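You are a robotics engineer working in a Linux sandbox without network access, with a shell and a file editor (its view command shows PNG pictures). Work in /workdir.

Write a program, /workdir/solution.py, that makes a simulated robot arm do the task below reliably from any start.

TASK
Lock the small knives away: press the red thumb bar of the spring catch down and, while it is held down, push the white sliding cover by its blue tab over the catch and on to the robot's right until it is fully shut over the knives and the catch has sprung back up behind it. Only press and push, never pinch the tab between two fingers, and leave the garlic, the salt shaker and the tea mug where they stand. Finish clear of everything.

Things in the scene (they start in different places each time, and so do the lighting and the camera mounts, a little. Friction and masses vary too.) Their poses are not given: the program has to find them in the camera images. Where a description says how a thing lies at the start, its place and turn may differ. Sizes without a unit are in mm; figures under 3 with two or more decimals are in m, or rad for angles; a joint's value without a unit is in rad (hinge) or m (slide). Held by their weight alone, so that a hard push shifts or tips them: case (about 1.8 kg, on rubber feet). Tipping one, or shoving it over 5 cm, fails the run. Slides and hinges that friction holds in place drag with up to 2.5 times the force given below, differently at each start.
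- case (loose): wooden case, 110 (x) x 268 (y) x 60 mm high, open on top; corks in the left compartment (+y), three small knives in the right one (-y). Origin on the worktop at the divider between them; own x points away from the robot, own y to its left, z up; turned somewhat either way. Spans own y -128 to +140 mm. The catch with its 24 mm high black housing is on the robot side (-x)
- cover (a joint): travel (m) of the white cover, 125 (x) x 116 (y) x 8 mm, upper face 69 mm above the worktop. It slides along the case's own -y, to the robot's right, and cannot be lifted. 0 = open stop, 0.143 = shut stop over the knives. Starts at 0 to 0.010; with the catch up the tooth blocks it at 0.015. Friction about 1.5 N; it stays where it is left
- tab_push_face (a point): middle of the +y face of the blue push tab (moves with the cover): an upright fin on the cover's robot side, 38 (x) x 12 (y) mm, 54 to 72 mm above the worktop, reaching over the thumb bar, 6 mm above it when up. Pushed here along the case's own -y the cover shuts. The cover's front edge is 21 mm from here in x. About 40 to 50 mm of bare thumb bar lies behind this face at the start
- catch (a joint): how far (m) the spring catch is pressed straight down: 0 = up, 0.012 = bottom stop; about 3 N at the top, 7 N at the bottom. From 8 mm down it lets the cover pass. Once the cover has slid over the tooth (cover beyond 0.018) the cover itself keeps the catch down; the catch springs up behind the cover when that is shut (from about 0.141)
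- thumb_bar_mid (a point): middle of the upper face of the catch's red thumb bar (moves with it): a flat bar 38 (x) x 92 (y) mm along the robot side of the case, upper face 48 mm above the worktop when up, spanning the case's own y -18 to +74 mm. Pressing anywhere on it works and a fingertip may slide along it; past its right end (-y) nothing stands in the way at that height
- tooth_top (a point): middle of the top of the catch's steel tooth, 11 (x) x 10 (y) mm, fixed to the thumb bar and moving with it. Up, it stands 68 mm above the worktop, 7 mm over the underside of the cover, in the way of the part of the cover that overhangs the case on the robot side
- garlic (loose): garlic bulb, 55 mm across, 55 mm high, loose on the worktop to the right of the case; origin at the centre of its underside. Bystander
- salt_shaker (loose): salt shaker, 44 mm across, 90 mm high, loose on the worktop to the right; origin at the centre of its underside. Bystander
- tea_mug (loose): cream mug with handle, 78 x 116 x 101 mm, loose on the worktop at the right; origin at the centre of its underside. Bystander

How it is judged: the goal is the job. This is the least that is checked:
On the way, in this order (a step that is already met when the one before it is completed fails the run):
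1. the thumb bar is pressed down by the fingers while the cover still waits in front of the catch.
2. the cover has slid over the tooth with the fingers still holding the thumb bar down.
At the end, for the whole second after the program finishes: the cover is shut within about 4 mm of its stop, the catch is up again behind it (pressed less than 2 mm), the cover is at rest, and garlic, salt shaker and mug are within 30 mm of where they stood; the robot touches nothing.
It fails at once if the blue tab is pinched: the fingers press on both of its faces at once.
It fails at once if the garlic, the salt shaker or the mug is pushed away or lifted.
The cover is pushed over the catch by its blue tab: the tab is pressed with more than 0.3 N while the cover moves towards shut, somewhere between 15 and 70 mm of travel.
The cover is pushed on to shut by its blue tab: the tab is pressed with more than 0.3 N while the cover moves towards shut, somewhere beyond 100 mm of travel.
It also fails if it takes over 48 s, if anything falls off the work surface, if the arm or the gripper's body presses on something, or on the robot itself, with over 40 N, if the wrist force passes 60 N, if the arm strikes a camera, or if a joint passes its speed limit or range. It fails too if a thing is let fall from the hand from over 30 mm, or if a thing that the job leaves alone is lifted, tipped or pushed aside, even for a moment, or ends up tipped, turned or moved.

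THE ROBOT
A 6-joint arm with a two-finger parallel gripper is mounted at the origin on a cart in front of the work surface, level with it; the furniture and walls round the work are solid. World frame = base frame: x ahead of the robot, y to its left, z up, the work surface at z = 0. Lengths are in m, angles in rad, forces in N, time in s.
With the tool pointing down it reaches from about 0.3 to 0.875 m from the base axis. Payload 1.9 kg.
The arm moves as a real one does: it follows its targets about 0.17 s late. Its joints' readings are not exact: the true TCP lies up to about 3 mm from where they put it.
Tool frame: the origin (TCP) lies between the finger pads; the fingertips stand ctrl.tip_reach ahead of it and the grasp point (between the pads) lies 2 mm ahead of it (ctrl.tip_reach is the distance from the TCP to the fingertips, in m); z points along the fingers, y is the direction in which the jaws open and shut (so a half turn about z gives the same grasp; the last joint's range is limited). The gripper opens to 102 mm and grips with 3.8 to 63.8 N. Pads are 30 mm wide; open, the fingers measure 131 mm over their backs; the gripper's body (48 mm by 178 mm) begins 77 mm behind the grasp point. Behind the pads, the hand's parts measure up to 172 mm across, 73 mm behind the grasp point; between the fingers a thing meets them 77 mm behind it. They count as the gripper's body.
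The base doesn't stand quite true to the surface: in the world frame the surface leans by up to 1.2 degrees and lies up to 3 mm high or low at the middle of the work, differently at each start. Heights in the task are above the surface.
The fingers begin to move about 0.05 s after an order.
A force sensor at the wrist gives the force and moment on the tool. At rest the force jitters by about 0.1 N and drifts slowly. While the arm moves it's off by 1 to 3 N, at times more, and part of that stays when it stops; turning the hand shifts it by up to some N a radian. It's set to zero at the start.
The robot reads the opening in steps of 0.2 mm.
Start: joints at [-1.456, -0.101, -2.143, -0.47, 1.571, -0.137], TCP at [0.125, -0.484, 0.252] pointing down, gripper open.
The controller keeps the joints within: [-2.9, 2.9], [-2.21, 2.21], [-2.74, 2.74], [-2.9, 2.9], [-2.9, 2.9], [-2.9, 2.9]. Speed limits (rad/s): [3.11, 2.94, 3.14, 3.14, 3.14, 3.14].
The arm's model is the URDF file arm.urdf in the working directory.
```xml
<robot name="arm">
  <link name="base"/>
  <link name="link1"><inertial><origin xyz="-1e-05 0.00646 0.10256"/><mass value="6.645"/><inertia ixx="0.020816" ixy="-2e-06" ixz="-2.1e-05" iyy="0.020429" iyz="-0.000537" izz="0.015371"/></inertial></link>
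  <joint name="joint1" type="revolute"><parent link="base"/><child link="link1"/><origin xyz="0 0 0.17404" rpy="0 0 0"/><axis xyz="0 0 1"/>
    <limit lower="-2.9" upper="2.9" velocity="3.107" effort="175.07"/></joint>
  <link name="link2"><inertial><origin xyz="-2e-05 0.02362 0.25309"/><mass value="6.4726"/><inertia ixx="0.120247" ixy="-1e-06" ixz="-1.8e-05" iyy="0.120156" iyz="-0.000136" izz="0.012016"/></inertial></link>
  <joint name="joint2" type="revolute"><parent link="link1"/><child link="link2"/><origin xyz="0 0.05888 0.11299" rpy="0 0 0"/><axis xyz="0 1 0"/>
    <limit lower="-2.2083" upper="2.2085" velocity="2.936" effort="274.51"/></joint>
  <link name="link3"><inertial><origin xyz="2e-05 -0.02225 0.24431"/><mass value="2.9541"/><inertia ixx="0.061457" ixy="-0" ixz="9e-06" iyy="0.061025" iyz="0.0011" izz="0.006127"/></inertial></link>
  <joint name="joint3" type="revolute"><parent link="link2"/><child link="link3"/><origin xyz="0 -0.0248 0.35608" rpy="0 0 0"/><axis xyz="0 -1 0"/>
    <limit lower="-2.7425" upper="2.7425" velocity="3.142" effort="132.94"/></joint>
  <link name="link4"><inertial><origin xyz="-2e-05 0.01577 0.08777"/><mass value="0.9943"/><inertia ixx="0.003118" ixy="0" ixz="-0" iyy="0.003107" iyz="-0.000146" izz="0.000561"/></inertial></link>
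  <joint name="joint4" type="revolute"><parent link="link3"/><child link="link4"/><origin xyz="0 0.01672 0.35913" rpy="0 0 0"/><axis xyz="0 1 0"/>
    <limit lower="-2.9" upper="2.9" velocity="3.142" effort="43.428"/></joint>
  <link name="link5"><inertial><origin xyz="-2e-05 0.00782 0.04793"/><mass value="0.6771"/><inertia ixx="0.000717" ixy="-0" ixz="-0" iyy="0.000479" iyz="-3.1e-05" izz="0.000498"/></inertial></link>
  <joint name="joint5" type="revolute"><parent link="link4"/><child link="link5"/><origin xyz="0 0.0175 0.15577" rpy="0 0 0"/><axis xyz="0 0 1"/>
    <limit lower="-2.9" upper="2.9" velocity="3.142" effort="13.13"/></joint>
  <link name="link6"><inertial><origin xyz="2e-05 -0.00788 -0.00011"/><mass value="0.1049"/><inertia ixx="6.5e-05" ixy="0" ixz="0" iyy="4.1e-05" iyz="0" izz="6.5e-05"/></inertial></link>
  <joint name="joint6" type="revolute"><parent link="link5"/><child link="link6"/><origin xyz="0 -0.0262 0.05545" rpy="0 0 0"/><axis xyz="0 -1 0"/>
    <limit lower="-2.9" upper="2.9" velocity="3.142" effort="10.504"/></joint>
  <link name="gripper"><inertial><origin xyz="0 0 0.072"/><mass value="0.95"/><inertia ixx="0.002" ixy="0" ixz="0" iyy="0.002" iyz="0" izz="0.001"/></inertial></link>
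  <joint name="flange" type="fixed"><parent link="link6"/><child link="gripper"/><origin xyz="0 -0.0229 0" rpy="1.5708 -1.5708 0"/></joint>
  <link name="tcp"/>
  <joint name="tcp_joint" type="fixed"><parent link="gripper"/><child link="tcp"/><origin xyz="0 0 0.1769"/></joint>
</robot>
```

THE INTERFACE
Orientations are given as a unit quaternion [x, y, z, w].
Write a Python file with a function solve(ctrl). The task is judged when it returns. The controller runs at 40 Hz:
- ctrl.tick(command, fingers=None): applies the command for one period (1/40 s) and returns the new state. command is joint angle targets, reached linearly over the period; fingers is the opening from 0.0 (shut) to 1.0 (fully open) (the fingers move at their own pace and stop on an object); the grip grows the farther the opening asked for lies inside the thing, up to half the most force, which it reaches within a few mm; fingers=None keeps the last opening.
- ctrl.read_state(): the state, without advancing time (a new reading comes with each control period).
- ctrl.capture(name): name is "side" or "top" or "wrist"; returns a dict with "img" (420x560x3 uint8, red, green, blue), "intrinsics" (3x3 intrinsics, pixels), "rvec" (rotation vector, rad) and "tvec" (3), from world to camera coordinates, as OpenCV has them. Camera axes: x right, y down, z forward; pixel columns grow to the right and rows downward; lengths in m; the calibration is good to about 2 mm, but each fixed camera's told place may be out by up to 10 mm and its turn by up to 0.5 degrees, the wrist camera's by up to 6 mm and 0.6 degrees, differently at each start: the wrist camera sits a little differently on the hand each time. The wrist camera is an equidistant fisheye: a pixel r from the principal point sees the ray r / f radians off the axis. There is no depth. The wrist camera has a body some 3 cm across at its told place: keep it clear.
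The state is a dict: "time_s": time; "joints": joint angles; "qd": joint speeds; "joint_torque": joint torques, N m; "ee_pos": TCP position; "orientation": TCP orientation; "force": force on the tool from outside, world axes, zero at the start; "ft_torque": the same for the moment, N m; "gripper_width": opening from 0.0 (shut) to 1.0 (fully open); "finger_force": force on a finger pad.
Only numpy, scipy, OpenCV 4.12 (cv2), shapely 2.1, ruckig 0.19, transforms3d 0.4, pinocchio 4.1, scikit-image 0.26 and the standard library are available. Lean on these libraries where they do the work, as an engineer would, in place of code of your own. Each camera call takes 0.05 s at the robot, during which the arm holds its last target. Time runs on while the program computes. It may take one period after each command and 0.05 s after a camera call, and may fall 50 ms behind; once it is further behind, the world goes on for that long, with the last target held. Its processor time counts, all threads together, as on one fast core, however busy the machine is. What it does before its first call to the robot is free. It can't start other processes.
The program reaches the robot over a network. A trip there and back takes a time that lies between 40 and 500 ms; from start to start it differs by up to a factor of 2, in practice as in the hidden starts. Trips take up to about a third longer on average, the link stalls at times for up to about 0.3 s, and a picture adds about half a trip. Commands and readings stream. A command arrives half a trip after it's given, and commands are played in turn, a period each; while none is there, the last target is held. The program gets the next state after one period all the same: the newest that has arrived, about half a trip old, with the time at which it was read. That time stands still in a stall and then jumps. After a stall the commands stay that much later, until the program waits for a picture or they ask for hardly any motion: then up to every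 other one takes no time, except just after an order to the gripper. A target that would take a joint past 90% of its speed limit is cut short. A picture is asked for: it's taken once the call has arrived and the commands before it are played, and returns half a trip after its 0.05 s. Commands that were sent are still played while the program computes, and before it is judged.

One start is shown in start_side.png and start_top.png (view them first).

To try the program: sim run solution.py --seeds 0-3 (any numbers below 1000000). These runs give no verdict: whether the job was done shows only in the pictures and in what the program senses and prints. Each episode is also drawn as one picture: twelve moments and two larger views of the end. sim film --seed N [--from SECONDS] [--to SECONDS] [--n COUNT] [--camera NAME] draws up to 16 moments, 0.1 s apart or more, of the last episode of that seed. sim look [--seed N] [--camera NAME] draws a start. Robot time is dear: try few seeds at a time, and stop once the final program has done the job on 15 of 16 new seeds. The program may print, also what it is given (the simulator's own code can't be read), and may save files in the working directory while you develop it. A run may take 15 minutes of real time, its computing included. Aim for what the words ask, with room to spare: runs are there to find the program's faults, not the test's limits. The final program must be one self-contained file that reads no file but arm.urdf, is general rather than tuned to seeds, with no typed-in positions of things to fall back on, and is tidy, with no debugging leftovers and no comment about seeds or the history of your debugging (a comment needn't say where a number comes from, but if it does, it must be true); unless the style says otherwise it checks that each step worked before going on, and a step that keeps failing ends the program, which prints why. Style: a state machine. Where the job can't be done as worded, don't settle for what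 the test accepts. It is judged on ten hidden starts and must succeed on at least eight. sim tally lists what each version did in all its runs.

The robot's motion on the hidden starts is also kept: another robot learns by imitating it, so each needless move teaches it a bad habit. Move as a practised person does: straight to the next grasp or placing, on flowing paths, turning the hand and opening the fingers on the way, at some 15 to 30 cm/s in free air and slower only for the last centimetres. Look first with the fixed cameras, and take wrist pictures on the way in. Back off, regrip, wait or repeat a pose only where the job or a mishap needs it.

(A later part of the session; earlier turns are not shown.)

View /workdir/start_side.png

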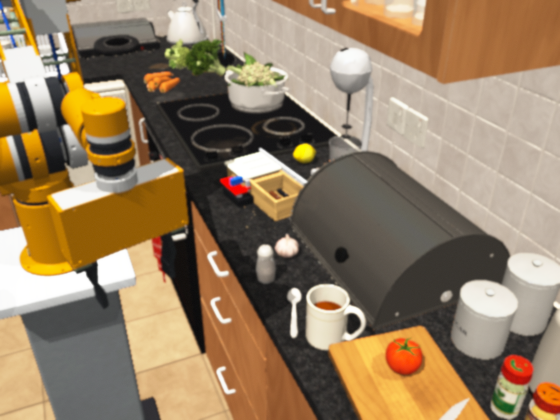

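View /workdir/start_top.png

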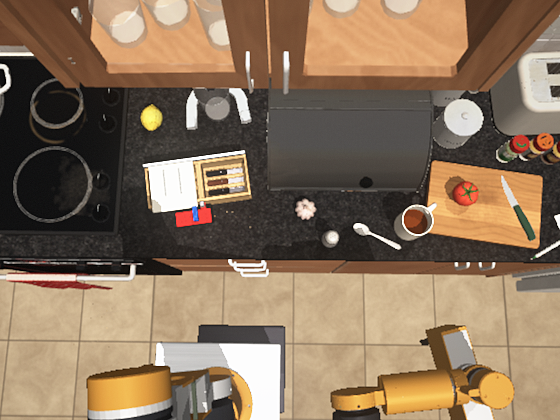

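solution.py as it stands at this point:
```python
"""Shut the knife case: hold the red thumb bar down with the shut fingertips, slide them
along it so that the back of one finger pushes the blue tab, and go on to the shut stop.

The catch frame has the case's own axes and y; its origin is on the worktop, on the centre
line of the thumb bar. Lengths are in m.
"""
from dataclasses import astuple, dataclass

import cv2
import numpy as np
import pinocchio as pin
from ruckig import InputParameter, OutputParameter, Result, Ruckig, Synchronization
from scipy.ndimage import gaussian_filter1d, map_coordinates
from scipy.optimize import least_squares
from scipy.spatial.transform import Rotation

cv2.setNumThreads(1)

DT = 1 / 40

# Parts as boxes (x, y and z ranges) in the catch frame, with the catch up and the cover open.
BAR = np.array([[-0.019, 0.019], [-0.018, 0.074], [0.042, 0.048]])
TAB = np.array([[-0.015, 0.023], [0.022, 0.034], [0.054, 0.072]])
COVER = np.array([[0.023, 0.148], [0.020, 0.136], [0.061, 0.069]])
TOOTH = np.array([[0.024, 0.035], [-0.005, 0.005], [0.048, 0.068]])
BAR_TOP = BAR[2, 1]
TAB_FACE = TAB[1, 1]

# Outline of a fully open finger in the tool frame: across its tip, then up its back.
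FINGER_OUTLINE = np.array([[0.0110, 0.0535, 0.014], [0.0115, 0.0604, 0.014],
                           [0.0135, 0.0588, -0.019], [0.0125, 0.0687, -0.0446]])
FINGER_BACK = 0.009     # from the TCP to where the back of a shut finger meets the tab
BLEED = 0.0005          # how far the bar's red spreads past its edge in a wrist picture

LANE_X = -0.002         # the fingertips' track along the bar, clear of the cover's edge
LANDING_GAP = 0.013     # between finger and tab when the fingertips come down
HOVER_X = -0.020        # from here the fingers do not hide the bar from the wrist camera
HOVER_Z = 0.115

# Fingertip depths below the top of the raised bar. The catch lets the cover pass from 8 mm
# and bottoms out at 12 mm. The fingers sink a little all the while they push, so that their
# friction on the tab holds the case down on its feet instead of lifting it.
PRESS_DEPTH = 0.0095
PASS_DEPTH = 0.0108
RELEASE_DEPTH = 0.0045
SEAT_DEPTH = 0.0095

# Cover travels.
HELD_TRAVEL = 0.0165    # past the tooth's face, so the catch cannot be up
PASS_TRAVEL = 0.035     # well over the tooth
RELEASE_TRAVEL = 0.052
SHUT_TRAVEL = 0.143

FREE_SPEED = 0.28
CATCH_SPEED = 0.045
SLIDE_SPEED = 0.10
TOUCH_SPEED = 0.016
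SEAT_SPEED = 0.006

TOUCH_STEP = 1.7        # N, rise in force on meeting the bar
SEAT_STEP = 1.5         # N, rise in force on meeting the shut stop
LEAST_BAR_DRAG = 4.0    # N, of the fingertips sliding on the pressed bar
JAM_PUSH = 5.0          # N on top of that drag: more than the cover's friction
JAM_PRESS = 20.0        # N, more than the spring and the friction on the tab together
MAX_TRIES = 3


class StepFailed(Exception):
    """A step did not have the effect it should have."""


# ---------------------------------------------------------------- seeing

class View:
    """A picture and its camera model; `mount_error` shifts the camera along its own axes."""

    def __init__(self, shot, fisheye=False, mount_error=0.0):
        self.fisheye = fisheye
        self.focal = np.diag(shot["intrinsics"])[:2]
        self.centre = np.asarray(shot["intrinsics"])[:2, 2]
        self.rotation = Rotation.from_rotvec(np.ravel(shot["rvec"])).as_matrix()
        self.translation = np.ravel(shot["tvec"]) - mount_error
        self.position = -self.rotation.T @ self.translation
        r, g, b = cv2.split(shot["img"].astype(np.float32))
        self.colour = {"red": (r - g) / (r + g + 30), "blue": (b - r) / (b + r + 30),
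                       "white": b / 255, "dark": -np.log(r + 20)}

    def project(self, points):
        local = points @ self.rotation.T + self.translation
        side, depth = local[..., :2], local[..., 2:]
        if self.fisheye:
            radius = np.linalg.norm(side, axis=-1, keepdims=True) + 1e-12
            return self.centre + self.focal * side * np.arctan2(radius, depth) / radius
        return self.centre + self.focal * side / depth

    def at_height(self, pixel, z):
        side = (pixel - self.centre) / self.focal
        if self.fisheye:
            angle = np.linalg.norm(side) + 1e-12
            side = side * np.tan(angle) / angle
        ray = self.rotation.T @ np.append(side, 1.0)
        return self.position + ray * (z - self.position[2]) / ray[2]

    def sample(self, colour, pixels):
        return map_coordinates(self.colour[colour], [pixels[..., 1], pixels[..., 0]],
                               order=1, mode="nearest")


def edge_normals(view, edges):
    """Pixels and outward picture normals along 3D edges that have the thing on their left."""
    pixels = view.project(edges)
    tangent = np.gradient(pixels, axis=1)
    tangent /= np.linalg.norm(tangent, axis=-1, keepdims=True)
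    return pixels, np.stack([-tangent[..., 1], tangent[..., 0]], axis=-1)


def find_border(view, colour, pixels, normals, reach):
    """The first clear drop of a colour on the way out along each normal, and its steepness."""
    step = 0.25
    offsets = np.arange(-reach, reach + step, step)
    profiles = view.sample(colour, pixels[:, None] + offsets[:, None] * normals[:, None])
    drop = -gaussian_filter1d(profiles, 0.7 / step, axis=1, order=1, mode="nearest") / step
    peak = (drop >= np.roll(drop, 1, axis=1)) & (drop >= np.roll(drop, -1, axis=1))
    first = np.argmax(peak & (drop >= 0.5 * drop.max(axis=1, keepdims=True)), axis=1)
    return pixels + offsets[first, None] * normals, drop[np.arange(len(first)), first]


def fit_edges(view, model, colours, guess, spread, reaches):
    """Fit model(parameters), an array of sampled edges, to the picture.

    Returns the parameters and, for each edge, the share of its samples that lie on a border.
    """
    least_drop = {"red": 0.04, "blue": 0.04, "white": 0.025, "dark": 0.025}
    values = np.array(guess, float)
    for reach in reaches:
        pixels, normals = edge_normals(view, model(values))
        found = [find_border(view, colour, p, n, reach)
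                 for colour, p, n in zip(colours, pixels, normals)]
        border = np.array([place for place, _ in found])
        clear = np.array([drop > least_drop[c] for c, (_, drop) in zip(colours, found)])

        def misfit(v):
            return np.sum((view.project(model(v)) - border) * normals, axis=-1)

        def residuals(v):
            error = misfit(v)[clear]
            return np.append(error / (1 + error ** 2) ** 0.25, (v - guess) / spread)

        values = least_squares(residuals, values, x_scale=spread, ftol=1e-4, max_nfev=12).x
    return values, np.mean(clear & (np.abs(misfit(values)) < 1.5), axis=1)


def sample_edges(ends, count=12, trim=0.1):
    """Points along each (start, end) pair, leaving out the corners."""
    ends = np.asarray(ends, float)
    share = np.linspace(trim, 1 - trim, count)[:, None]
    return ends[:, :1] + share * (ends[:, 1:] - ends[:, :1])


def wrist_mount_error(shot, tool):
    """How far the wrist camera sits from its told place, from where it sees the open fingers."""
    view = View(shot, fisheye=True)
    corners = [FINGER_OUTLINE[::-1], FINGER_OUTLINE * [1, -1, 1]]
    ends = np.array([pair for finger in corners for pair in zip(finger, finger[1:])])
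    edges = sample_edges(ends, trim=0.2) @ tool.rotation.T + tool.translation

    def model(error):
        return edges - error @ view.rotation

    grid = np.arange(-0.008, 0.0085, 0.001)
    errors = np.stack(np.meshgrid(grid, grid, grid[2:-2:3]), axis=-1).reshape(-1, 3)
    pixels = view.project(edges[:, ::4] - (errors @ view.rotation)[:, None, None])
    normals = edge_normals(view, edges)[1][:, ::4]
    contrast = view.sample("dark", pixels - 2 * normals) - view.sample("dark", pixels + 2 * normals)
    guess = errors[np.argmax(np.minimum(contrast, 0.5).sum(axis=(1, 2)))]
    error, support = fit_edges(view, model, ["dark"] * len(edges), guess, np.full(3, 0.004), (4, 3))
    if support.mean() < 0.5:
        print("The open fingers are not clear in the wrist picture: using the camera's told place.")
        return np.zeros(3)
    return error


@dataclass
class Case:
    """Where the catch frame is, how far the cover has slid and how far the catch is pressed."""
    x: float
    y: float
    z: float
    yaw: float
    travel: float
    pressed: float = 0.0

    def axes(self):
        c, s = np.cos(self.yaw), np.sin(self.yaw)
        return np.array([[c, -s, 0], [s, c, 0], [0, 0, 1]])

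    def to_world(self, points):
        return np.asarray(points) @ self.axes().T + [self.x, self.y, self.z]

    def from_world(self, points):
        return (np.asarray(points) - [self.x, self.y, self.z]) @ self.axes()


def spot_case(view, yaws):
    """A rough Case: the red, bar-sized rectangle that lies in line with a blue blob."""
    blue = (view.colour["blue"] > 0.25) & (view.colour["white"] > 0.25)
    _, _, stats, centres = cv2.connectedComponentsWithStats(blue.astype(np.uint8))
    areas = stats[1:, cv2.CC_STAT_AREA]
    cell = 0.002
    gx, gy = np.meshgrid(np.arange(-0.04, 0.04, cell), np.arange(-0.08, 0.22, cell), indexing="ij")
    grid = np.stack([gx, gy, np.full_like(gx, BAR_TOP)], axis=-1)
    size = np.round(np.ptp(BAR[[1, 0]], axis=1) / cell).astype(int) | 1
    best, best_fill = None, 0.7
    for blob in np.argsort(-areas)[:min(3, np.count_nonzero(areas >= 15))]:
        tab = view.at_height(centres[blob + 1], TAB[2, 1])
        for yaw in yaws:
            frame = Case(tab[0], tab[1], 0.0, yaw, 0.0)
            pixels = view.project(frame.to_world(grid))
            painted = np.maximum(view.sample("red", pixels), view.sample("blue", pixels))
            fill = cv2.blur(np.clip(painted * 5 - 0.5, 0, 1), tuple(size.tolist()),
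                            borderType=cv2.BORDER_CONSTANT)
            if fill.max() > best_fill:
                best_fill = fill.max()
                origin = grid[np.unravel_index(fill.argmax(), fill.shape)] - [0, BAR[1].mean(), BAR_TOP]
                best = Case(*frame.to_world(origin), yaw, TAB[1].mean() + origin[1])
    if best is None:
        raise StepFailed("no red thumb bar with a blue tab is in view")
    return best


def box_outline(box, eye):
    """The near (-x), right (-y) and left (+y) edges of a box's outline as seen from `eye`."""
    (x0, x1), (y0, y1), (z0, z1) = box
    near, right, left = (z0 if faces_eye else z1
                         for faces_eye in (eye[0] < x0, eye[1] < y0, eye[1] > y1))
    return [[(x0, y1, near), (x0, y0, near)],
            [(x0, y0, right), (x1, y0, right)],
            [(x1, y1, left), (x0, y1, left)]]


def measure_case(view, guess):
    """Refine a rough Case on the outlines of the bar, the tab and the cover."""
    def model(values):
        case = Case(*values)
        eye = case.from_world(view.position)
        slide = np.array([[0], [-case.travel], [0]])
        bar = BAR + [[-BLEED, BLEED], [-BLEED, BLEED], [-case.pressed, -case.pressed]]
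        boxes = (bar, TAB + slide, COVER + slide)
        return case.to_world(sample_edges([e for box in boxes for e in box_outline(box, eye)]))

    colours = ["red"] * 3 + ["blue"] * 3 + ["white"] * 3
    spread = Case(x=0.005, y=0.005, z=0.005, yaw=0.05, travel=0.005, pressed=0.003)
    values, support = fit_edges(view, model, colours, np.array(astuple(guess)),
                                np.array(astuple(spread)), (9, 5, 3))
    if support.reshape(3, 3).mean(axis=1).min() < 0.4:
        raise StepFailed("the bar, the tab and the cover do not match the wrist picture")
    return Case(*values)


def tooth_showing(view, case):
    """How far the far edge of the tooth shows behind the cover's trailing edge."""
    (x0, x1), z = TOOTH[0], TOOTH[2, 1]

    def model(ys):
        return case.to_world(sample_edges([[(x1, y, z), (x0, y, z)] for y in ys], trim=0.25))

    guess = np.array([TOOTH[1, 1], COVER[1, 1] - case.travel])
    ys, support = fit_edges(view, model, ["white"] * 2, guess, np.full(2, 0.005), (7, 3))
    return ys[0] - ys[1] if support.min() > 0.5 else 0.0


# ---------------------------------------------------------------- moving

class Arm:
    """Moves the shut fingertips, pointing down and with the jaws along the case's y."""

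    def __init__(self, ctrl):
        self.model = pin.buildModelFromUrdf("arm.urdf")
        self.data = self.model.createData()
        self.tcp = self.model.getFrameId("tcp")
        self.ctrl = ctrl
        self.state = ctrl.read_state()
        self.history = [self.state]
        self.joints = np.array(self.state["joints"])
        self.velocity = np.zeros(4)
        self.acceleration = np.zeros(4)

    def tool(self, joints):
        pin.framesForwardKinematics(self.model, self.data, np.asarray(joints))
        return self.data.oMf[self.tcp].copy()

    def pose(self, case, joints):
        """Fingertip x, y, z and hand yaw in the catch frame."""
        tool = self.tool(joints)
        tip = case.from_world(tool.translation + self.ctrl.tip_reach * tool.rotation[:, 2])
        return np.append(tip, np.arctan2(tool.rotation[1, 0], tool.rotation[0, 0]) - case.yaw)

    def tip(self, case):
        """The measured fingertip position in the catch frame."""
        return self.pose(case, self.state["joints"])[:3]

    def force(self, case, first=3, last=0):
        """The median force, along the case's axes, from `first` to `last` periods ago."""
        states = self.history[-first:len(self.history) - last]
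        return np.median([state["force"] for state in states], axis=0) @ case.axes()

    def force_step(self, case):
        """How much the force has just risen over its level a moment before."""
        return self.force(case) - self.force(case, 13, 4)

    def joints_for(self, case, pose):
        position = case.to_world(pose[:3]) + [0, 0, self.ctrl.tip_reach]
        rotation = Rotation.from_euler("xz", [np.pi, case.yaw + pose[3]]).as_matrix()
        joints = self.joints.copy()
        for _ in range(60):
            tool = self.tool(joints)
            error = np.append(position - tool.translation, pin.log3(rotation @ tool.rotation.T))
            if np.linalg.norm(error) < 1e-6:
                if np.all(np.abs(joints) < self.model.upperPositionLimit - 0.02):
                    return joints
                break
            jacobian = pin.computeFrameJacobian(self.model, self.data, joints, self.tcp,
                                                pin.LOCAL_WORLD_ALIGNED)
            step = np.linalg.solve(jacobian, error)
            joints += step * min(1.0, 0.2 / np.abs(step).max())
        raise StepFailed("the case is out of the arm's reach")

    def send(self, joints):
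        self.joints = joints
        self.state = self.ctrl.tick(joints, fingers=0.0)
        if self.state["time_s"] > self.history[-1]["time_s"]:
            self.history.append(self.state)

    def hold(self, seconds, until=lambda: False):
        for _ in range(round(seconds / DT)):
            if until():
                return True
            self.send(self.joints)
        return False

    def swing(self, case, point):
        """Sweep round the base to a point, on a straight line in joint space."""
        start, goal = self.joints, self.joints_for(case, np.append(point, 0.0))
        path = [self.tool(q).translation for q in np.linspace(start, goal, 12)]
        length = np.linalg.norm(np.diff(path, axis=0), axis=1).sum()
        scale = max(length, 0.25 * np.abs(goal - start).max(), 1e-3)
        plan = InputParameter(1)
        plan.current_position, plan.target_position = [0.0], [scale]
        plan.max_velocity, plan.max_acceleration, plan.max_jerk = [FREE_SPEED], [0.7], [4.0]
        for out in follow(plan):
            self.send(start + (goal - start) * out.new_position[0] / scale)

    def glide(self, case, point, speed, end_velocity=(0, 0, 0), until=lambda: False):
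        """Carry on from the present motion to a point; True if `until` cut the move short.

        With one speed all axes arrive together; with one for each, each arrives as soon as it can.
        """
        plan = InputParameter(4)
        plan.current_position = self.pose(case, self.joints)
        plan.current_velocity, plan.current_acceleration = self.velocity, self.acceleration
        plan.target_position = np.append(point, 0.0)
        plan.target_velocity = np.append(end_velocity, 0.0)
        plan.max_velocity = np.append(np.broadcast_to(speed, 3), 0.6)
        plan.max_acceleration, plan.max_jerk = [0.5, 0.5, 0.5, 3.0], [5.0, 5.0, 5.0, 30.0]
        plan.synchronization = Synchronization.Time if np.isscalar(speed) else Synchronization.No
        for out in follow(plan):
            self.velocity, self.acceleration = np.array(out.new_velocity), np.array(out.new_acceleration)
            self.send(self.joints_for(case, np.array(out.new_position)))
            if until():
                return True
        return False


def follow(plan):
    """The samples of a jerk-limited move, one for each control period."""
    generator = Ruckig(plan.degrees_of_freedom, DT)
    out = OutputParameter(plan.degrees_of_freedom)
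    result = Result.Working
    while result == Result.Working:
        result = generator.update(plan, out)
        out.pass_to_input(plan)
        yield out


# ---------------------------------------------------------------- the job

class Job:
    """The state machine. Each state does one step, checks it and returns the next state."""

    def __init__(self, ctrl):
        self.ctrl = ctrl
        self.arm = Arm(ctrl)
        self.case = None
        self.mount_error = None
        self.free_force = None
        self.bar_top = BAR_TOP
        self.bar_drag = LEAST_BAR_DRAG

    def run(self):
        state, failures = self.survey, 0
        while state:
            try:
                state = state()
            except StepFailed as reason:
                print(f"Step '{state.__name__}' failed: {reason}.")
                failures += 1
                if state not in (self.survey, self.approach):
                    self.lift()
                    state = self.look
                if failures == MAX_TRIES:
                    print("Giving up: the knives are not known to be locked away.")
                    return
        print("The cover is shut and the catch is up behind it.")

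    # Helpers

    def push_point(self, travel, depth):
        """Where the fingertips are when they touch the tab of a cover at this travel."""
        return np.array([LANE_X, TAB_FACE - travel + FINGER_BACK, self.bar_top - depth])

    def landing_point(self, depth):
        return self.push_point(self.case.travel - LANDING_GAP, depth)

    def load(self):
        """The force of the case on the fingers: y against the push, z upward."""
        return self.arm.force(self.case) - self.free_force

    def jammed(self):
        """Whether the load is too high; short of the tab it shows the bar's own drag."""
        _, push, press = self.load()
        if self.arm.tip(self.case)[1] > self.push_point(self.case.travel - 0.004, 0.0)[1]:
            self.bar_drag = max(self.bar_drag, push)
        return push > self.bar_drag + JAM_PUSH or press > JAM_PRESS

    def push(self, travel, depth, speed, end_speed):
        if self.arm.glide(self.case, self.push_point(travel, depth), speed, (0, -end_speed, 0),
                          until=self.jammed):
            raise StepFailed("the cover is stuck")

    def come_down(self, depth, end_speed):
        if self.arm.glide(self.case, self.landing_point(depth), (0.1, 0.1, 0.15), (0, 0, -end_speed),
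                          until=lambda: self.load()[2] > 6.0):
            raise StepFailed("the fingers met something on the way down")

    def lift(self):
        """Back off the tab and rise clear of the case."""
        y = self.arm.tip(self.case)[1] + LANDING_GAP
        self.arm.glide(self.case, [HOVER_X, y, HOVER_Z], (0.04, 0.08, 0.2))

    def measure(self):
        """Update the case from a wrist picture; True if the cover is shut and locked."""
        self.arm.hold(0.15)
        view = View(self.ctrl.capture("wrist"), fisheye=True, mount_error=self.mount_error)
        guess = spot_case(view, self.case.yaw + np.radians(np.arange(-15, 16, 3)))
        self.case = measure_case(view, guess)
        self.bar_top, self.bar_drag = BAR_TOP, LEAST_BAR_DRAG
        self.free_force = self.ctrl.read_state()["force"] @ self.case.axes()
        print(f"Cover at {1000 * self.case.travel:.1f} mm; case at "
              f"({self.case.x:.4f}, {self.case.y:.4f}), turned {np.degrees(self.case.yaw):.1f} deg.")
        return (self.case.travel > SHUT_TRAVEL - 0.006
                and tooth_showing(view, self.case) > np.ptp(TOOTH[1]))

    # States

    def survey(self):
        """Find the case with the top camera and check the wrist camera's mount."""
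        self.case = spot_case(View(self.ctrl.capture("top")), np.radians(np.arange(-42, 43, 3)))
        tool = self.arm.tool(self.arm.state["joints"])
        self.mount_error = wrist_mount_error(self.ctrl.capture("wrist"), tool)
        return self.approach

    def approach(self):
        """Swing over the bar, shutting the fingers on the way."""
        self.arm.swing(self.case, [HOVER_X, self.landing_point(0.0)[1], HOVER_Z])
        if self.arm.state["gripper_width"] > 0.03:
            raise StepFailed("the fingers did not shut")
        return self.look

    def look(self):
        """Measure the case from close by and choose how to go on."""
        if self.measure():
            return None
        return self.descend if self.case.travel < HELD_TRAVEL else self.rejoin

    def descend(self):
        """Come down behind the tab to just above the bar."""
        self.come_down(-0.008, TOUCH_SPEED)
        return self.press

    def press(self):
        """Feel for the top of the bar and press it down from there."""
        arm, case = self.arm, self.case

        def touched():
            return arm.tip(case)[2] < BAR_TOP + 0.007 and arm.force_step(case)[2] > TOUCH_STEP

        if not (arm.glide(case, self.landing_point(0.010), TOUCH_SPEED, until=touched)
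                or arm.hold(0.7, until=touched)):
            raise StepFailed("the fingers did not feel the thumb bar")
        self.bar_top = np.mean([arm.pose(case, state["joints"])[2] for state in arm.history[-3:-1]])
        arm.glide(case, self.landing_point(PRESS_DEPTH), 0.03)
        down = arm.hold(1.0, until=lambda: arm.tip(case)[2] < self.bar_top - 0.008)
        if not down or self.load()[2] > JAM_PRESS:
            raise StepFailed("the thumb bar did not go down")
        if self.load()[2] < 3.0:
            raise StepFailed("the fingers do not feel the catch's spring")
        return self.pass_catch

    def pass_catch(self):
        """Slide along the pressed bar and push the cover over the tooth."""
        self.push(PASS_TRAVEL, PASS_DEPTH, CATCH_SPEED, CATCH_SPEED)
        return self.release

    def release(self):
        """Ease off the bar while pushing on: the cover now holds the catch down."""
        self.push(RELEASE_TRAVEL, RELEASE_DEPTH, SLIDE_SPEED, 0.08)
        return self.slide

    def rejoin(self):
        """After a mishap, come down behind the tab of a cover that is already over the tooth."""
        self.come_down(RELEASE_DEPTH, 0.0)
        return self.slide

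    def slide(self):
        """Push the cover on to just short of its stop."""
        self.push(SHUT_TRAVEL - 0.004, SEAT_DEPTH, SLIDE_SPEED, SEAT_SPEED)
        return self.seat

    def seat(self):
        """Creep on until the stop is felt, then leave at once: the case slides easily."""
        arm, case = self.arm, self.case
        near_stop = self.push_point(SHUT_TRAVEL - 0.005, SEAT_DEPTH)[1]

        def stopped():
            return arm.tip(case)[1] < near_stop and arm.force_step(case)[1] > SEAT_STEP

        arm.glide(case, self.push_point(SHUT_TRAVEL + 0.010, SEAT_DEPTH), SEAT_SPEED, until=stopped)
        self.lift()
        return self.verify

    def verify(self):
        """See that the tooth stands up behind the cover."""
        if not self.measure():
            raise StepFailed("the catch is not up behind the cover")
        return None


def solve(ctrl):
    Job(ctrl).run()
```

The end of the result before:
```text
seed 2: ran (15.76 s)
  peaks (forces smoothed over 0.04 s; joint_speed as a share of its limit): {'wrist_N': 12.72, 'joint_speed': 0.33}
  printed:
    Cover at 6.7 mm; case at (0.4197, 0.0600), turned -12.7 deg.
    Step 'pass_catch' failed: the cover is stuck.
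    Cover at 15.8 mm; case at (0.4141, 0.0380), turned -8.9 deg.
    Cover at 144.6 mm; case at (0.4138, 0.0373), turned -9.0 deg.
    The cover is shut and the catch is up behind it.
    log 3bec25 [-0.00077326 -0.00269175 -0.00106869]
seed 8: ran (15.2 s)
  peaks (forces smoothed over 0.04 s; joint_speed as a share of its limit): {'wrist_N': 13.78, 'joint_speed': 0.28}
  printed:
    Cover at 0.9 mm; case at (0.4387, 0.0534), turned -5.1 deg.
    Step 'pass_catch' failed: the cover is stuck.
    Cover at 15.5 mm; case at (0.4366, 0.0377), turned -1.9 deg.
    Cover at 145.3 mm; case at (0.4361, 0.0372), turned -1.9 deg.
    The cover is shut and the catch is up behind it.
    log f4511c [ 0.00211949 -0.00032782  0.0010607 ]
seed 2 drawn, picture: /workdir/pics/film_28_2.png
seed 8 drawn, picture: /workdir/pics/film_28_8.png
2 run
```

```bash
cd /workdir; python - <<'E'
s=open('solution.py').read()
def rep(a,b):
    global s
    assert a in s,a
    s=s.replace(a,b)
rep("HELD_TRAVEL = 0.0165    # past the tooth's face, so the catch cannot be up","HELD_TRAVEL = 0.018     # from here the cover keeps the catch down")
rep('''        arm.glide(case, self.landing_point(PRESS_DEPTH), 0.03)
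''','''        if self.bar_top < BAR_TOP - 0.005:
            raise StepFailed("the thumb bar lies lower than it was seen")
        arm.glide(case, self.landing_point(PRESS_DEPTH), 0.03)
''')
rep('''            self.velocity, self.acceleration = np.array(out.new_velocity), np.array(out.new_acceleration)
''','''            self.velocity, self.acceleration = out.new_velocity, out.new_acceleration
''')
rep('''                origin = grid[np.unravel_index(fill.argmax(), fill.shape)] - [0, BAR[1].mean(), BAR_TOP]
''','''                middle = grid[np.unravel_index(fill.argmax(), fill.shape)]
                origin = middle - [0, BAR[1].mean(), BAR_TOP]
''')
rep("self.velocity, self.acceleration = out.new_velocity, out.new_acceleration","self.velocity = np.array(out.new_velocity)\n            self.acceleration = np.array(out.new_acceleration)")
rep("= Synchronization.Time if np.isscalar(speed) else Synchronization.No","= Synchronization.Time if np.isscalar(speed) else Synchronization.No")
open('solution.py','w').write(s)
E
sed -n '1,66p;215,500p' solution.py; sim run solution.py --seeds 100-107
```

```text
"""Shut the knife case: hold the red thumb bar down with the shut fingertips, slide them
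along it so that the back of one finger pushes the blue tab, and go on to the shut stop.

The catch frame has the case's own axes and y; its origin is on the worktop, on the centre
line of the thumb bar. Lengths are in m.
"""
from dataclasses import astuple, dataclass

import cv2
import numpy as np
import pinocchio as pin
from ruckig import InputParameter, OutputParameter, Result, Ruckig, Synchronization
from scipy.ndimage import gaussian_filter1d, map_coordinates
from scipy.optimize import least_squares
from scipy.spatial.transform import Rotation

cv2.setNumThreads(1)

DT = 1 / 40

# Parts as boxes (x, y and z ranges) in the catch frame, with the catch up and the cover open.
BAR = np.array([[-0.019, 0.019], [-0.018, 0.074], [0.042, 0.048]])
TAB = np.array([[-0.015, 0.023], [0.022, 0.034], [0.054, 0.072]])
COVER = np.array([[0.023, 0.148], [0.020, 0.136], [0.061, 0.069]])
TOOTH = np.array([[0.024, 0.035], [-0.005, 0.005], [0.048, 0.068]])
BAR_TOP = BAR[2, 1]
TAB_FACE = TAB[1, 1]

# Outline of a fully open finger in the tool frame: across its tip, then up its back.
FINGER_OUTLINE = np.array([[0.0110, 0.0535, 0.014], [0.0115, 0.0604, 0.014],
                           [0.0135, 0.0588, -0.019], [0.0125, 0.0687, -0.0446]])
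FINGER_BACK = 0.009     # from the TCP to where the back of a shut finger meets the tab
BLEED = 0.0005          # how far the bar's red spreads past its edge in a wrist picture

LANE_X = -0.002         # the fingertips' track along the bar, clear of the cover's edge
LANDING_GAP = 0.013     # between finger and tab when the fingertips come down
HOVER_X = -0.020        # from here the fingers do not hide the bar from the wrist camera
HOVER_Z = 0.115

# Fingertip depths below the top of the raised bar. The catch lets the cover pass from 8 mm
# and bottoms out at 12 mm. The fingers sink a little all the while they push, so that their
# friction on the tab holds the case down on its feet instead of lifting it.
PRESS_DEPTH = 0.0095
PASS_DEPTH = 0.0108
RELEASE_DEPTH = 0.0045
SEAT_DEPTH = 0.0095

# Cover travels.
HELD_TRAVEL = 0.018     # from here the cover keeps the catch down
PASS_TRAVEL = 0.035     # well over the tooth
RELEASE_TRAVEL = 0.052
SHUT_TRAVEL = 0.143

FREE_SPEED = 0.28
CATCH_SPEED = 0.045
SLIDE_SPEED = 0.10
TOUCH_SPEED = 0.016
SEAT_SPEED = 0.006

TOUCH_STEP = 1.7        # N, rise in force on meeting the bar
SEAT_STEP = 1.5         # N, rise in force on meeting the shut stop
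LEAST_BAR_DRAG = 4.0    # N, of the fingertips sliding on the pressed bar
JAM_PUSH = 5.0          # N on top of that drag: more than the cover's friction
JAM_PRESS = 20.0        # N, more than the spring and the friction on the tab together
MAX_TRIES = 3

        tab = view.at_height(centres[blob + 1], TAB[2, 1])
        for yaw in yaws:
            frame = Case(tab[0], tab[1], 0.0, yaw, 0.0)
            pixels = view.project(frame.to_world(grid))
            painted = np.maximum(view.sample("red", pixels), view.sample("blue", pixels))
            fill = cv2.blur(np.clip(painted * 5 - 0.5, 0, 1), tuple(size.tolist()),
                            borderType=cv2.BORDER_CONSTANT)
            if fill.max() > best_fill:
                best_fill = fill.max()
                middle = grid[np.unravel_index(fill.argmax(), fill.shape)]
                origin = middle - [0, BAR[1].mean(), BAR_TOP]
                best = Case(*frame.to_world(origin), yaw, TAB[1].mean() + origin[1])
    if best is None:
        raise StepFailed("no red thumb bar with a blue tab is in view")
    return best


def box_outline(box, eye):
    """The near (-x), right (-y) and left (+y) edges of a box's outline as seen from `eye`."""
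    (x0, x1), (y0, y1), (z0, z1) = box
    near, right, left = (z0 if faces_eye else z1
                         for faces_eye in (eye[0] < x0, eye[1] < y0, eye[1] > y1))
    return [[(x0, y1, near), (x0, y0, near)],
            [(x0, y0, right), (x1, y0, right)],
            [(x1, y1, left), (x0, y1, left)]]


def measure_case(view, guess):
    """Refine a rough Case on the outlines of the bar, the tab and the cover."""
    def model(values):
        case = Case(*values)
        eye = case.from_world(view.position)
        slide = np.array([[0], [-case.travel], [0]])
        bar = BAR + [[-BLEED, BLEED], [-BLEED, BLEED], [-case.pressed, -case.pressed]]
        boxes = (bar, TAB + slide, COVER + slide)
        return case.to_world(sample_edges([e for box in boxes for e in box_outline(box, eye)]))

    colours = ["red"] * 3 + ["blue"] * 3 + ["white"] * 3
    spread = Case(x=0.005, y=0.005, z=0.005, yaw=0.05, travel=0.005, pressed=0.003)
    values, support = fit_edges(view, model, colours, np.array(astuple(guess)),
                                np.array(astuple(spread)), (9, 5, 3))
    if support.reshape(3, 3).mean(axis=1).min() < 0.4:
        raise StepFailed("the bar, the tab and the cover do not match the wrist picture")
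    return Case(*values)


def tooth_showing(view, case):
    """How far the far edge of the tooth shows behind the cover's trailing edge."""
    (x0, x1), z = TOOTH[0], TOOTH[2, 1]

    def model(ys):
        return case.to_world(sample_edges([[(x1, y, z), (x0, y, z)] for y in ys], trim=0.25))

    guess = np.array([TOOTH[1, 1], COVER[1, 1] - case.travel])
    ys, support = fit_edges(view, model, ["white"] * 2, guess, np.full(2, 0.005), (7, 3))
    return ys[0] - ys[1] if support.min() > 0.5 else 0.0


# ---------------------------------------------------------------- moving

class Arm:
    """Moves the shut fingertips, pointing down and with the jaws along the case's y."""

    def __init__(self, ctrl):
        self.model = pin.buildModelFromUrdf("arm.urdf")
        self.data = self.model.createData()
        self.tcp = self.model.getFrameId("tcp")
        self.ctrl = ctrl
        self.state = ctrl.read_state()
        self.history = [self.state]
        self.joints = np.array(self.state["joints"])
        self.velocity = np.zeros(4)
        self.acceleration = np.zeros(4)

    def tool(self, joints):
        pin.framesForwardKinematics(self.model, self.data, np.asarray(joints))
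        return self.data.oMf[self.tcp].copy()

    def pose(self, case, joints):
        """Fingertip x, y, z and hand yaw in the catch frame."""
        tool = self.tool(joints)
        tip = case.from_world(tool.translation + self.ctrl.tip_reach * tool.rotation[:, 2])
        return np.append(tip, np.arctan2(tool.rotation[1, 0], tool.rotation[0, 0]) - case.yaw)

    def tip(self, case):
        """The measured fingertip position in the catch frame."""
        return self.pose(case, self.state["joints"])[:3]

    def force(self, case, first=3, last=0):
        """The median force, along the case's axes, from `first` to `last` periods ago."""
        states = self.history[-first:len(self.history) - last]
        return np.median([state["force"] for state in states], axis=0) @ case.axes()

    def force_step(self, case):
        """How much the force has just risen over its level a moment before."""
        return self.force(case) - self.force(case, 13, 4)

    def joints_for(self, case, pose):
        position = case.to_world(pose[:3]) + [0, 0, self.ctrl.tip_reach]
        rotation = Rotation.from_euler("xz", [np.pi, case.yaw + pose[3]]).as_matrix()
        joints = self.joints.copy()
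        for _ in range(60):
            tool = self.tool(joints)
            error = np.append(position - tool.translation, pin.log3(rotation @ tool.rotation.T))
            if np.linalg.norm(error) < 1e-6:
                if np.all(np.abs(joints) < self.model.upperPositionLimit - 0.02):
                    return joints
                break
            jacobian = pin.computeFrameJacobian(self.model, self.data, joints, self.tcp,
                                                pin.LOCAL_WORLD_ALIGNED)
            step = np.linalg.solve(jacobian, error)
            joints += step * min(1.0, 0.2 / np.abs(step).max())
        raise StepFailed("the case is out of the arm's reach")

    def send(self, joints):
        self.joints = joints
        self.state = self.ctrl.tick(joints, fingers=0.0)
        if self.state["time_s"] > self.history[-1]["time_s"]:
            self.history.append(self.state)

    def hold(self, seconds, until=lambda: False):
        for _ in range(round(seconds / DT)):
            if until():
                return True
            self.send(self.joints)
        return False

    def swing(self, case, point):
        """Sweep round the base to a point, on a straight line in joint space."""
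        start, goal = self.joints, self.joints_for(case, np.append(point, 0.0))
        path = [self.tool(q).translation for q in np.linspace(start, goal, 12)]
        length = np.linalg.norm(np.diff(path, axis=0), axis=1).sum()
        scale = max(length, 0.25 * np.abs(goal - start).max(), 1e-3)
        plan = InputParameter(1)
        plan.current_position, plan.target_position = [0.0], [scale]
        plan.max_velocity, plan.max_acceleration, plan.max_jerk = [FREE_SPEED], [0.7], [4.0]
        for out in follow(plan):
            self.send(start + (goal - start) * out.new_position[0] / scale)

    def glide(self, case, point, speed, end_velocity=(0, 0, 0), until=lambda: False):
        """Carry on from the present motion to a point; True if `until` cut the move short.

        With one speed all axes arrive together; with one for each, each arrives as soon as it can.
        """
        plan = InputParameter(4)
        plan.current_position = self.pose(case, self.joints)
        plan.current_velocity, plan.current_acceleration = self.velocity, self.acceleration
        plan.target_position = np.append(point, 0.0)
        plan.target_velocity = np.append(end_velocity, 0.0)
        plan.max_velocity = np.append(np.broadcast_to(speed, 3), 0.6)
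        plan.max_acceleration, plan.max_jerk = [0.5, 0.5, 0.5, 3.0], [5.0, 5.0, 5.0, 30.0]
        plan.synchronization = Synchronization.Time if np.isscalar(speed) else Synchronization.No
        for out in follow(plan):
            self.velocity = np.array(out.new_velocity)
            self.acceleration = np.array(out.new_acceleration)
            self.send(self.joints_for(case, np.array(out.new_position)))
            if until():
                return True
        return False


def follow(plan):
    """The samples of a jerk-limited move, one for each control period."""
    generator = Ruckig(plan.degrees_of_freedom, DT)
    out = OutputParameter(plan.degrees_of_freedom)
    result = Result.Working
    while result == Result.Working:
        result = generator.update(plan, out)
        out.pass_to_input(plan)
        yield out


# ---------------------------------------------------------------- the job

class Job:
    """The state machine. Each state does one step, checks it and returns the next state."""

    def __init__(self, ctrl):
        self.ctrl = ctrl
        self.arm = Arm(ctrl)
        self.case = None
        self.mount_error = None
        self.free_force = None
        self.bar_top = BAR_TOP
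        self.bar_drag = LEAST_BAR_DRAG

    def run(self):
        state, failures = self.survey, 0
        while state:
            try:
                state = state()
            except StepFailed as reason:
                print(f"Step '{state.__name__}' failed: {reason}.")
                failures += 1
                if state not in (self.survey, self.approach):
                    self.lift()
                    state = self.look
                if failures == MAX_TRIES:
                    print("Giving up: the knives are not known to be locked away.")
                    return
        print("The cover is shut and the catch is up behind it.")

    # Helpers

    def push_point(self, travel, depth):
        """Where the fingertips are when they touch the tab of a cover at this travel."""
        return np.array([LANE_X, TAB_FACE - travel + FINGER_BACK, self.bar_top - depth])

    def landing_point(self, depth):
        return self.push_point(self.case.travel - LANDING_GAP, depth)

    def load(self):
        """The force of the case on the fingers: y against the push, z upward."""
        return self.arm.force(self.case) - self.free_force

    def jammed(self):
        """Whether the load is too high; short of the tab it shows the bar's own drag."""
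        _, push, press = self.load()
        if self.arm.tip(self.case)[1] > self.push_point(self.case.travel - 0.004, 0.0)[1]:
            self.bar_drag = max(self.bar_drag, push)
        return push > self.bar_drag + JAM_PUSH or press > JAM_PRESS

    def push(self, travel, depth, speed, end_speed):
        if self.arm.glide(self.case, self.push_point(travel, depth), speed, (0, -end_speed, 0),
                          until=self.jammed):
            raise StepFailed("the cover is stuck")

    def come_down(self, depth, end_speed):
        if self.arm.glide(self.case, self.landing_point(depth), (0.1, 0.1, 0.15), (0, 0, -end_speed),
                          until=lambda: self.load()[2] > 6.0):
            raise StepFailed("the fingers met something on the way down")

    def lift(self):
        """Back off the tab and rise clear of the case."""
        y = self.arm.tip(self.case)[1] + LANDING_GAP
        self.arm.glide(self.case, [HOVER_X, y, HOVER_Z], (0.04, 0.08, 0.2))

    def measure(self):
        """Update the case from a wrist picture; True if the cover is shut and locked."""
        self.arm.hold(0.15)
        view = View(self.ctrl.capture("wrist"), fisheye=True, mount_error=self.mount_error)
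        guess = spot_case(view, self.case.yaw + np.radians(np.arange(-15, 16, 3)))
        self.case = measure_case(view, guess)
        self.bar_top, self.bar_drag = BAR_TOP, LEAST_BAR_DRAG
        self.free_force = self.ctrl.read_state()["force"] @ self.case.axes()
        print(f"Cover at {1000 * self.case.travel:.1f} mm; case at "
              f"({self.case.x:.4f}, {self.case.y:.4f}), turned {np.degrees(self.case.yaw):.1f} deg.")
        return (self.case.travel > SHUT_TRAVEL - 0.006
                and tooth_showing(view, self.case) > np.ptp(TOOTH[1]))

    # States

    def survey(self):
        """Find the case with the top camera and check the wrist camera's mount."""
        self.case = spot_case(View(self.ctrl.capture("top")), np.radians(np.arange(-42, 43, 3)))
        tool = self.arm.tool(self.arm.state["joints"])
        self.mount_error = wrist_mount_error(self.ctrl.capture("wrist"), tool)
        return self.approach

    def approach(self):
        """Swing over the bar, shutting the fingers on the way."""
        self.arm.swing(self.case, [HOVER_X, self.landing_point(0.0)[1], HOVER_Z])
        if self.arm.state["gripper_width"] > 0.03:
            raise StepFailed("the fingers did not shut")
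        return self.look

    def look(self):
        """Measure the case from close by and choose how to go on."""
        if self.measure():
            return None
        return self.descend if self.case.travel < HELD_TRAVEL else self.rejoin

    def descend(self):
        """Come down behind the tab to just above the bar."""
        self.come_down(-0.008, TOUCH_SPEED)
        return self.press

    def press(self):
        """Feel for the top of the bar and press it down from there."""
        arm, case = self.arm, self.case

        def touched():
            return arm.tip(case)[2] < BAR_TOP + 0.007 and arm.force_step(case)[2] > TOUCH_STEP

        if not (arm.glide(case, self.landing_point(0.010), TOUCH_SPEED, until=touched)
                or arm.hold(0.7, until=touched)):
seed 100: ran (11.52 s)
  peaks (forces smoothed over 0.04 s; joint_speed as a share of its limit): {'wrist_N': 11.49, 'joint_speed': 0.26}
  printed:
    Cover at 9.7 mm; case at (0.4612, 0.0823), turned -10.9 deg.
    Cover at 147.2 mm; case at (0.4611, 0.0847), turned -10.7 deg.
    The cover is shut and the catch is up behind it.
seed 101: ran (11.87 s)
  peaks (forces smoothed over 0.04 s; joint_speed as a share of its limit): {'wrist_N': 14.5, 'joint_speed': 0.25}
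  printed:
    Cover at 2.9 mm; case at (0.4614, 0.0429), turned 3.4 deg.
    Cover at 145.1 mm; case at (0.4598, 0.0432), turned 3.5 deg.
    The cover is shut and the catch is up behind it.
seed 102: ran (12.39 s)
  peaks (forces smoothed over 0.04 s; joint_speed as a share of its limit): {'wrist_N': 13.01, 'joint_speed': 0.26}
  printed:
    Cover at 7.9 mm; case at (0.4487, 0.0704), turned 0.6 deg.
    Cover at 144.8 mm; case at (0.4477, 0.0693), turned 0.8 deg.
    The cover is shut and the catch is up behind it.
seed 103: ran (11.92 s)
  peaks (forces smoothed over 0.04 s; joint_speed as a share of its limit): {'wrist_N': 13.67, 'joint_speed': 0.26}
  printed:
    Cover at 6.5 mm; case at (0.4537, 0.0624), turned 1.0 deg.
    Cover at 147.3 mm; case at (0.4529, 0.0647), turned 1.2 deg.
    The cover is shut and the catch is up behind it.
seed 104: ran (11.86 s)
  peaks (forces smoothed over 0.04 s; joint_speed as a share of its limit): {'wrist_N': 10.81, 'joint_speed': 0.26}
  printed:
    Cover at 4.0 mm; case at (0.4580, 0.0819), turned -9.5 deg.
    Cover at 146.1 mm; case at (0.4574, 0.0830), turned -9.4 deg.
    The cover is shut and the catch is up behind it.
seed 105: ran (11.75 s)
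  peaks (forces smoothed over 0.04 s; joint_speed as a share of its limit): {'wrist_N': 14.0, 'joint_speed': 0.2}
  printed:
    Cover at 1.5 mm; case at (0.5048, 0.0255), turned 13.7 deg.
    Cover at 145.2 mm; case at (0.5022, 0.0260), turned 13.6 deg.
    The cover is shut and the catch is up behind it.
seed 106: ran (12.0 s)
  peaks (forces smoothed over 0.04 s; joint_speed as a share of its limit): {'wrist_N': 11.13, 'joint_speed': 0.3}
  printed:
    Cover at 10.4 mm; case at (0.4167, 0.0577), turned 1.8 deg.
    Cover at 145.5 mm; case at (0.4168, 0.0581), turned 1.8 deg.
    The cover is shut and the catch is up behind it.
seed 107: ran (11.89 s)
  peaks (forces smoothed over 0.04 s; joint_speed as a share of its limit): {'wrist_N': 13.04, 'joint_speed': 0.27}
  printed:
    Cover at 5.1 mm; case at (0.4403, 0.0510), turned 0.9 deg.
    Cover at 145.6 mm; case at (0.4388, 0.0522), turned 1.0 deg.
    The cover is shut and the catch is up behind it.
seed 100 drawn, picture: /workdir/pics/film_36_100.png
seed 101 drawn, picture: /workdir/pics/film_36_101.png
seed 102 drawn, picture: /workdir/pics/film_36_102.png
seed 103 drawn, picture: /workdir/pics/film_36_103.png
seed 104 drawn, picture: /workdir/pics/film_36_104.png
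seed 105 drawn, picture: /workdir/pics/film_36_105.png
seed 106 drawn, picture: /workdir/pics/film_36_106.png
seed 107 drawn, picture: /workdir/pics/film_36_107.png
8 run
```

View /workdir/pics/film_36_105.png

```bash
cd /workdir; python - <<'E'
import solution as S,pickle,numpy as np
np.set_printoptions(precision=0,suppress=True)
L,P,m=pickle.load(open('dev/log_e494fc.pkl','rb'))
class C:
    tip_reach=.014
    def read_state(s):return L[0][2]
a=S.Arm(C());c=S.Case(**L[200][3]);p=np.array([a.pose(c,l[1])[:3] for l in L])*1e3;v=np.diff(p,axis=0)*40
for i in list(range(0,120,12))+list(range(120,len(v),4)):print(L[i][0],p[i],v[i],end=' | ' )
E
sim film --seed 105 --from 5 --to 11.7 --n 12 --camera side
```

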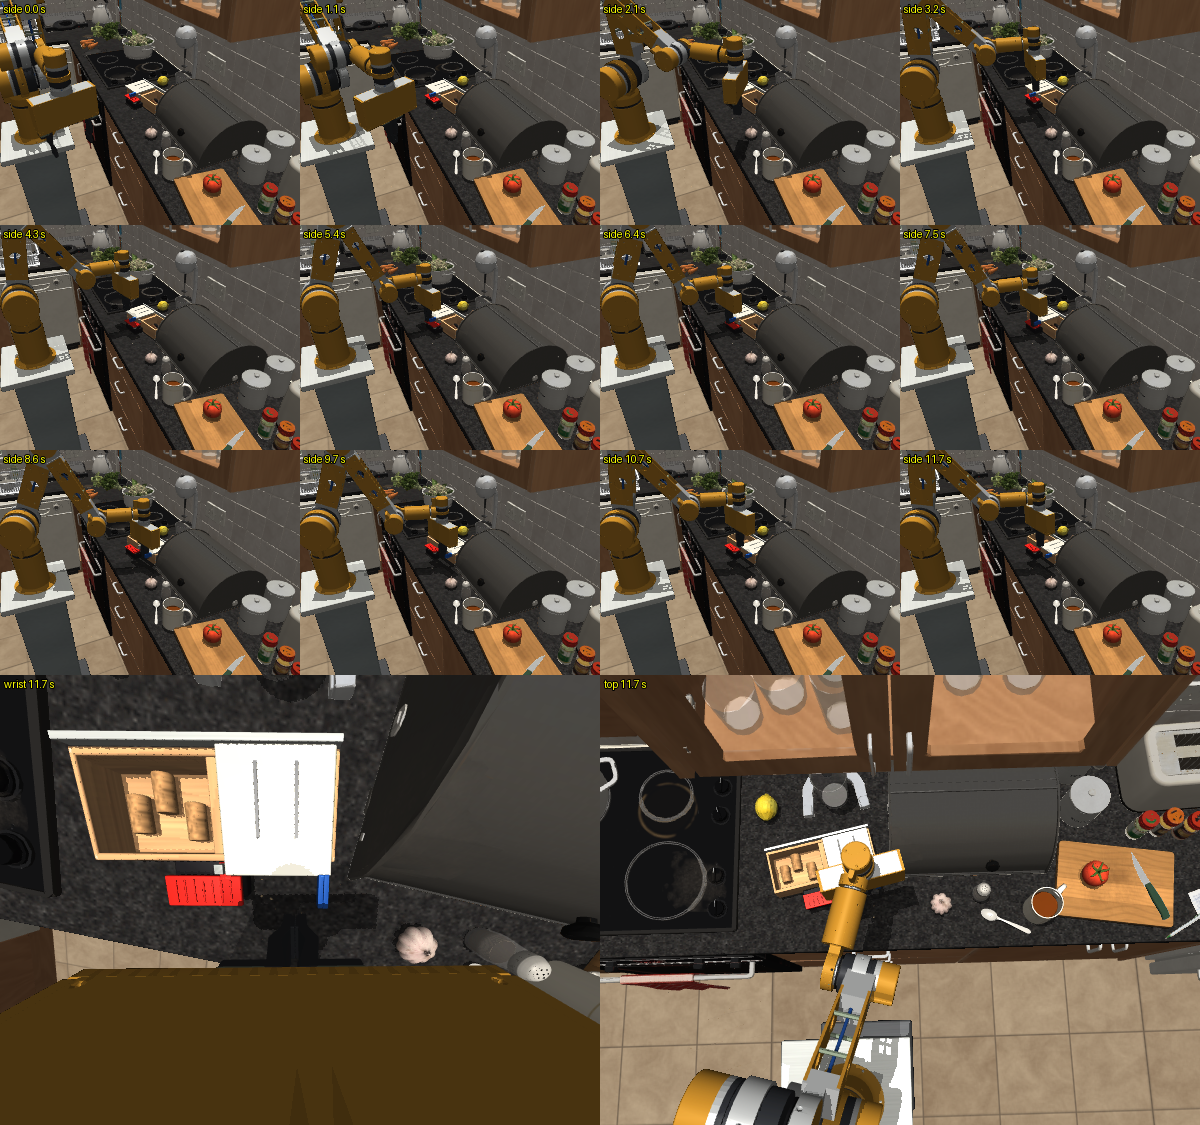

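```text
approach [-343. -530.  232.] [ 3.  1. -1.] | approach [-322. -525.  228.] [172.  53. -33.] | approach [-252. -497.  214.] [256. 128. -52.] | approach [-179. -452.  199.] [226. 171. -50.] | approach [-116. -395.  184.] [190. 208. -49.] | approach [ -65. -329.  170.] [147. 237. -47.] | approach [ -27. -255.  156.] [100. 256. -45.] | approach [  -4. -176.  143.] [ 51. 267. -43.] | approach [  5. -96. 130.] [  1. 268. -41.] | approach [ -2. -17. 118.] [-46. 252. -38.] | approach [-15.  37. 110.] [-25.  79. -12.] | approach [-17.  43. 109.] [-8. 23. -4.] | approach [-17.  44. 109.] [-0.  0. -0.] | look [-17.  44. 109.] [0. 0. 0.] | look [-17.  44. 109.] [ 1.  1. -1.] | descend [-16.  45. 108.] [ 31.  12. -31.] | descend [-11.  45. 103.] [ 64.  -0. -81.] | descend [-5. 45. 93.] [  48.    0. -128.] | descend [-2. 45. 79.] [   6.   -0. -135.] | descend [-2. 45. 67.] [  0.   0. -95.] | descend [-2. 45. 59.] [  0.   0. -45.] | descend [-2. 45. 56.] [  0.   0. -16.] | press [-2. 45. 55.] [  0.   0. -16.] | press [-2. 45. 53.] [  0.   0. -16.] | press [-2. 45. 52.] [  0.   0. -16.] | press [-2. 45. 50.] [  0.   0. -16.] | press [-2. 45. 48.] [  0.   0. -16.] | press [-2. 45. 47.] [  0.   0. -16.] | press [-2. 45. 45.] [  0.   0. -16.] | press [-2. 45. 44.] [  0.   0. -16.] | press [-2. 45. 42.] [ -0.  -0. -25.] | press [-2. 45. 39.] [  0.   0. -17.] | press [-2. 45. 38.] [0. 0. 0.] | press [-2. 45. 38.] [0. 0. 0.] | pass_catch [-2. 45. 38.] [-0. -4. -1.] | pass_catch [-2. 44. 38.] [  0. -38.  -1.] | pass_catch [-2. 40. 38.] [  0. -45.  -1.] | pass_catch [-2. 35. 38.] [  0. -45.  -1.] | pass_catch [-2. 31. 38.] [  0. -45.  -1.] | pass_catch [-2. 26. 38.] [  0. -45.  -1.] | pass_catch [-2. 22. 38.] [  0. -45.  -1.] | pass_catch [-2. 17. 37.] [  0. -45.  -1.] | pass_catch [-2. 13. 37.] [  0. -45.  -1.] | pass_catch [-2.  8. 37.] [  0. -45.  -0.] | release [-2.  4. 38.] [ -0. -31.  19.] | release [-2.  1. 40.] [ -0. -34.  36.] | release [-2. -4. 43.] [ -0. -72.   8.] | slide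 [ -2. -12.  43.] [ -0. -84.  -3.] | slide [ -2. -21.  43.] [  -0. -100.   -5.] | slide [ -2. -31.  42.] [   0. -100.   -5.] | slide [ -2. -41.  42.] [   0. -100.   -5.] | slide [ -2. -51.  41.] [   0. -100.   -5.] | slide [ -2. -61.  41.] [   0. -100.   -5.] | slide [ -2. -71.  40.] [   0. -100.   -5.] | slide [ -2. -81.  40.] [  0. -99.  -5.] | slide [ -2. -90.  39.] [  0. -68.  -5.] | slide [ -2. -95.  39.] [  0. -20.  -5.] | slide [ -2. -96.  38.] [-0. -6. -0.] | seat [ -2. -97.  38.] [ 0. -6.  0.] | seat [ -2. -97.  38.] [ 0. -6.  0.] | seat [ -2. -98.  38.] [ 0. -6.  0.] | seat [ -2. -98.  38.] [ 0. -6.  0.] | seat [ -2. -99.  38.] [ 0. -6.  0.] | seat [  -2. -100.   38.] [ 0. -6.  0.] | seat [  -2. -100.   38.] [ 0. -6.  0.] | seat [  -2. -101.   38.] [ 0. -6.  0.] | seat [  -2. -101.   38.] [ 0. -6.  0.] | seat [  -2. -102.   38.] [ 0. -6.  0.] | seat [  -2. -103.   38.] [ 0. -6.  0.] | seat [  -2. -103.   38.] [ 0. -6.  0.] | seat [  -2. -104.   38.] [ 0. -6.  0.] | seat [  -2. -104.   38.] [ 0. -6.  0.] | seat [  -2. -105.   38.] [ 0. -6.  0.] | seat [  -2. -105.   39.] [-19.  13.  19.] | seat [  -5. -102.   43.] [-40.  58.  69.] | seat [ -9. -96.  51.] [-40.  62. 119.] | seat [-13. -91.  65.] [-40.  21. 164.] | seat [-17. -90.  82.] [-36.   0. 167.] | seat [-20. -90.  97.] [ -4.   0. 126.] | seat [-20. -90. 108.] [ 0. -0. 76.] | seat [-20. -90. 114.] [-0.  0. 26.] | seat [-20. -90. 115.] [ 0. -0.  0.] | verify [-20. -90. 115.] [0. 0. 0.] | picture: /workdir/pics/part_0_105.png
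```

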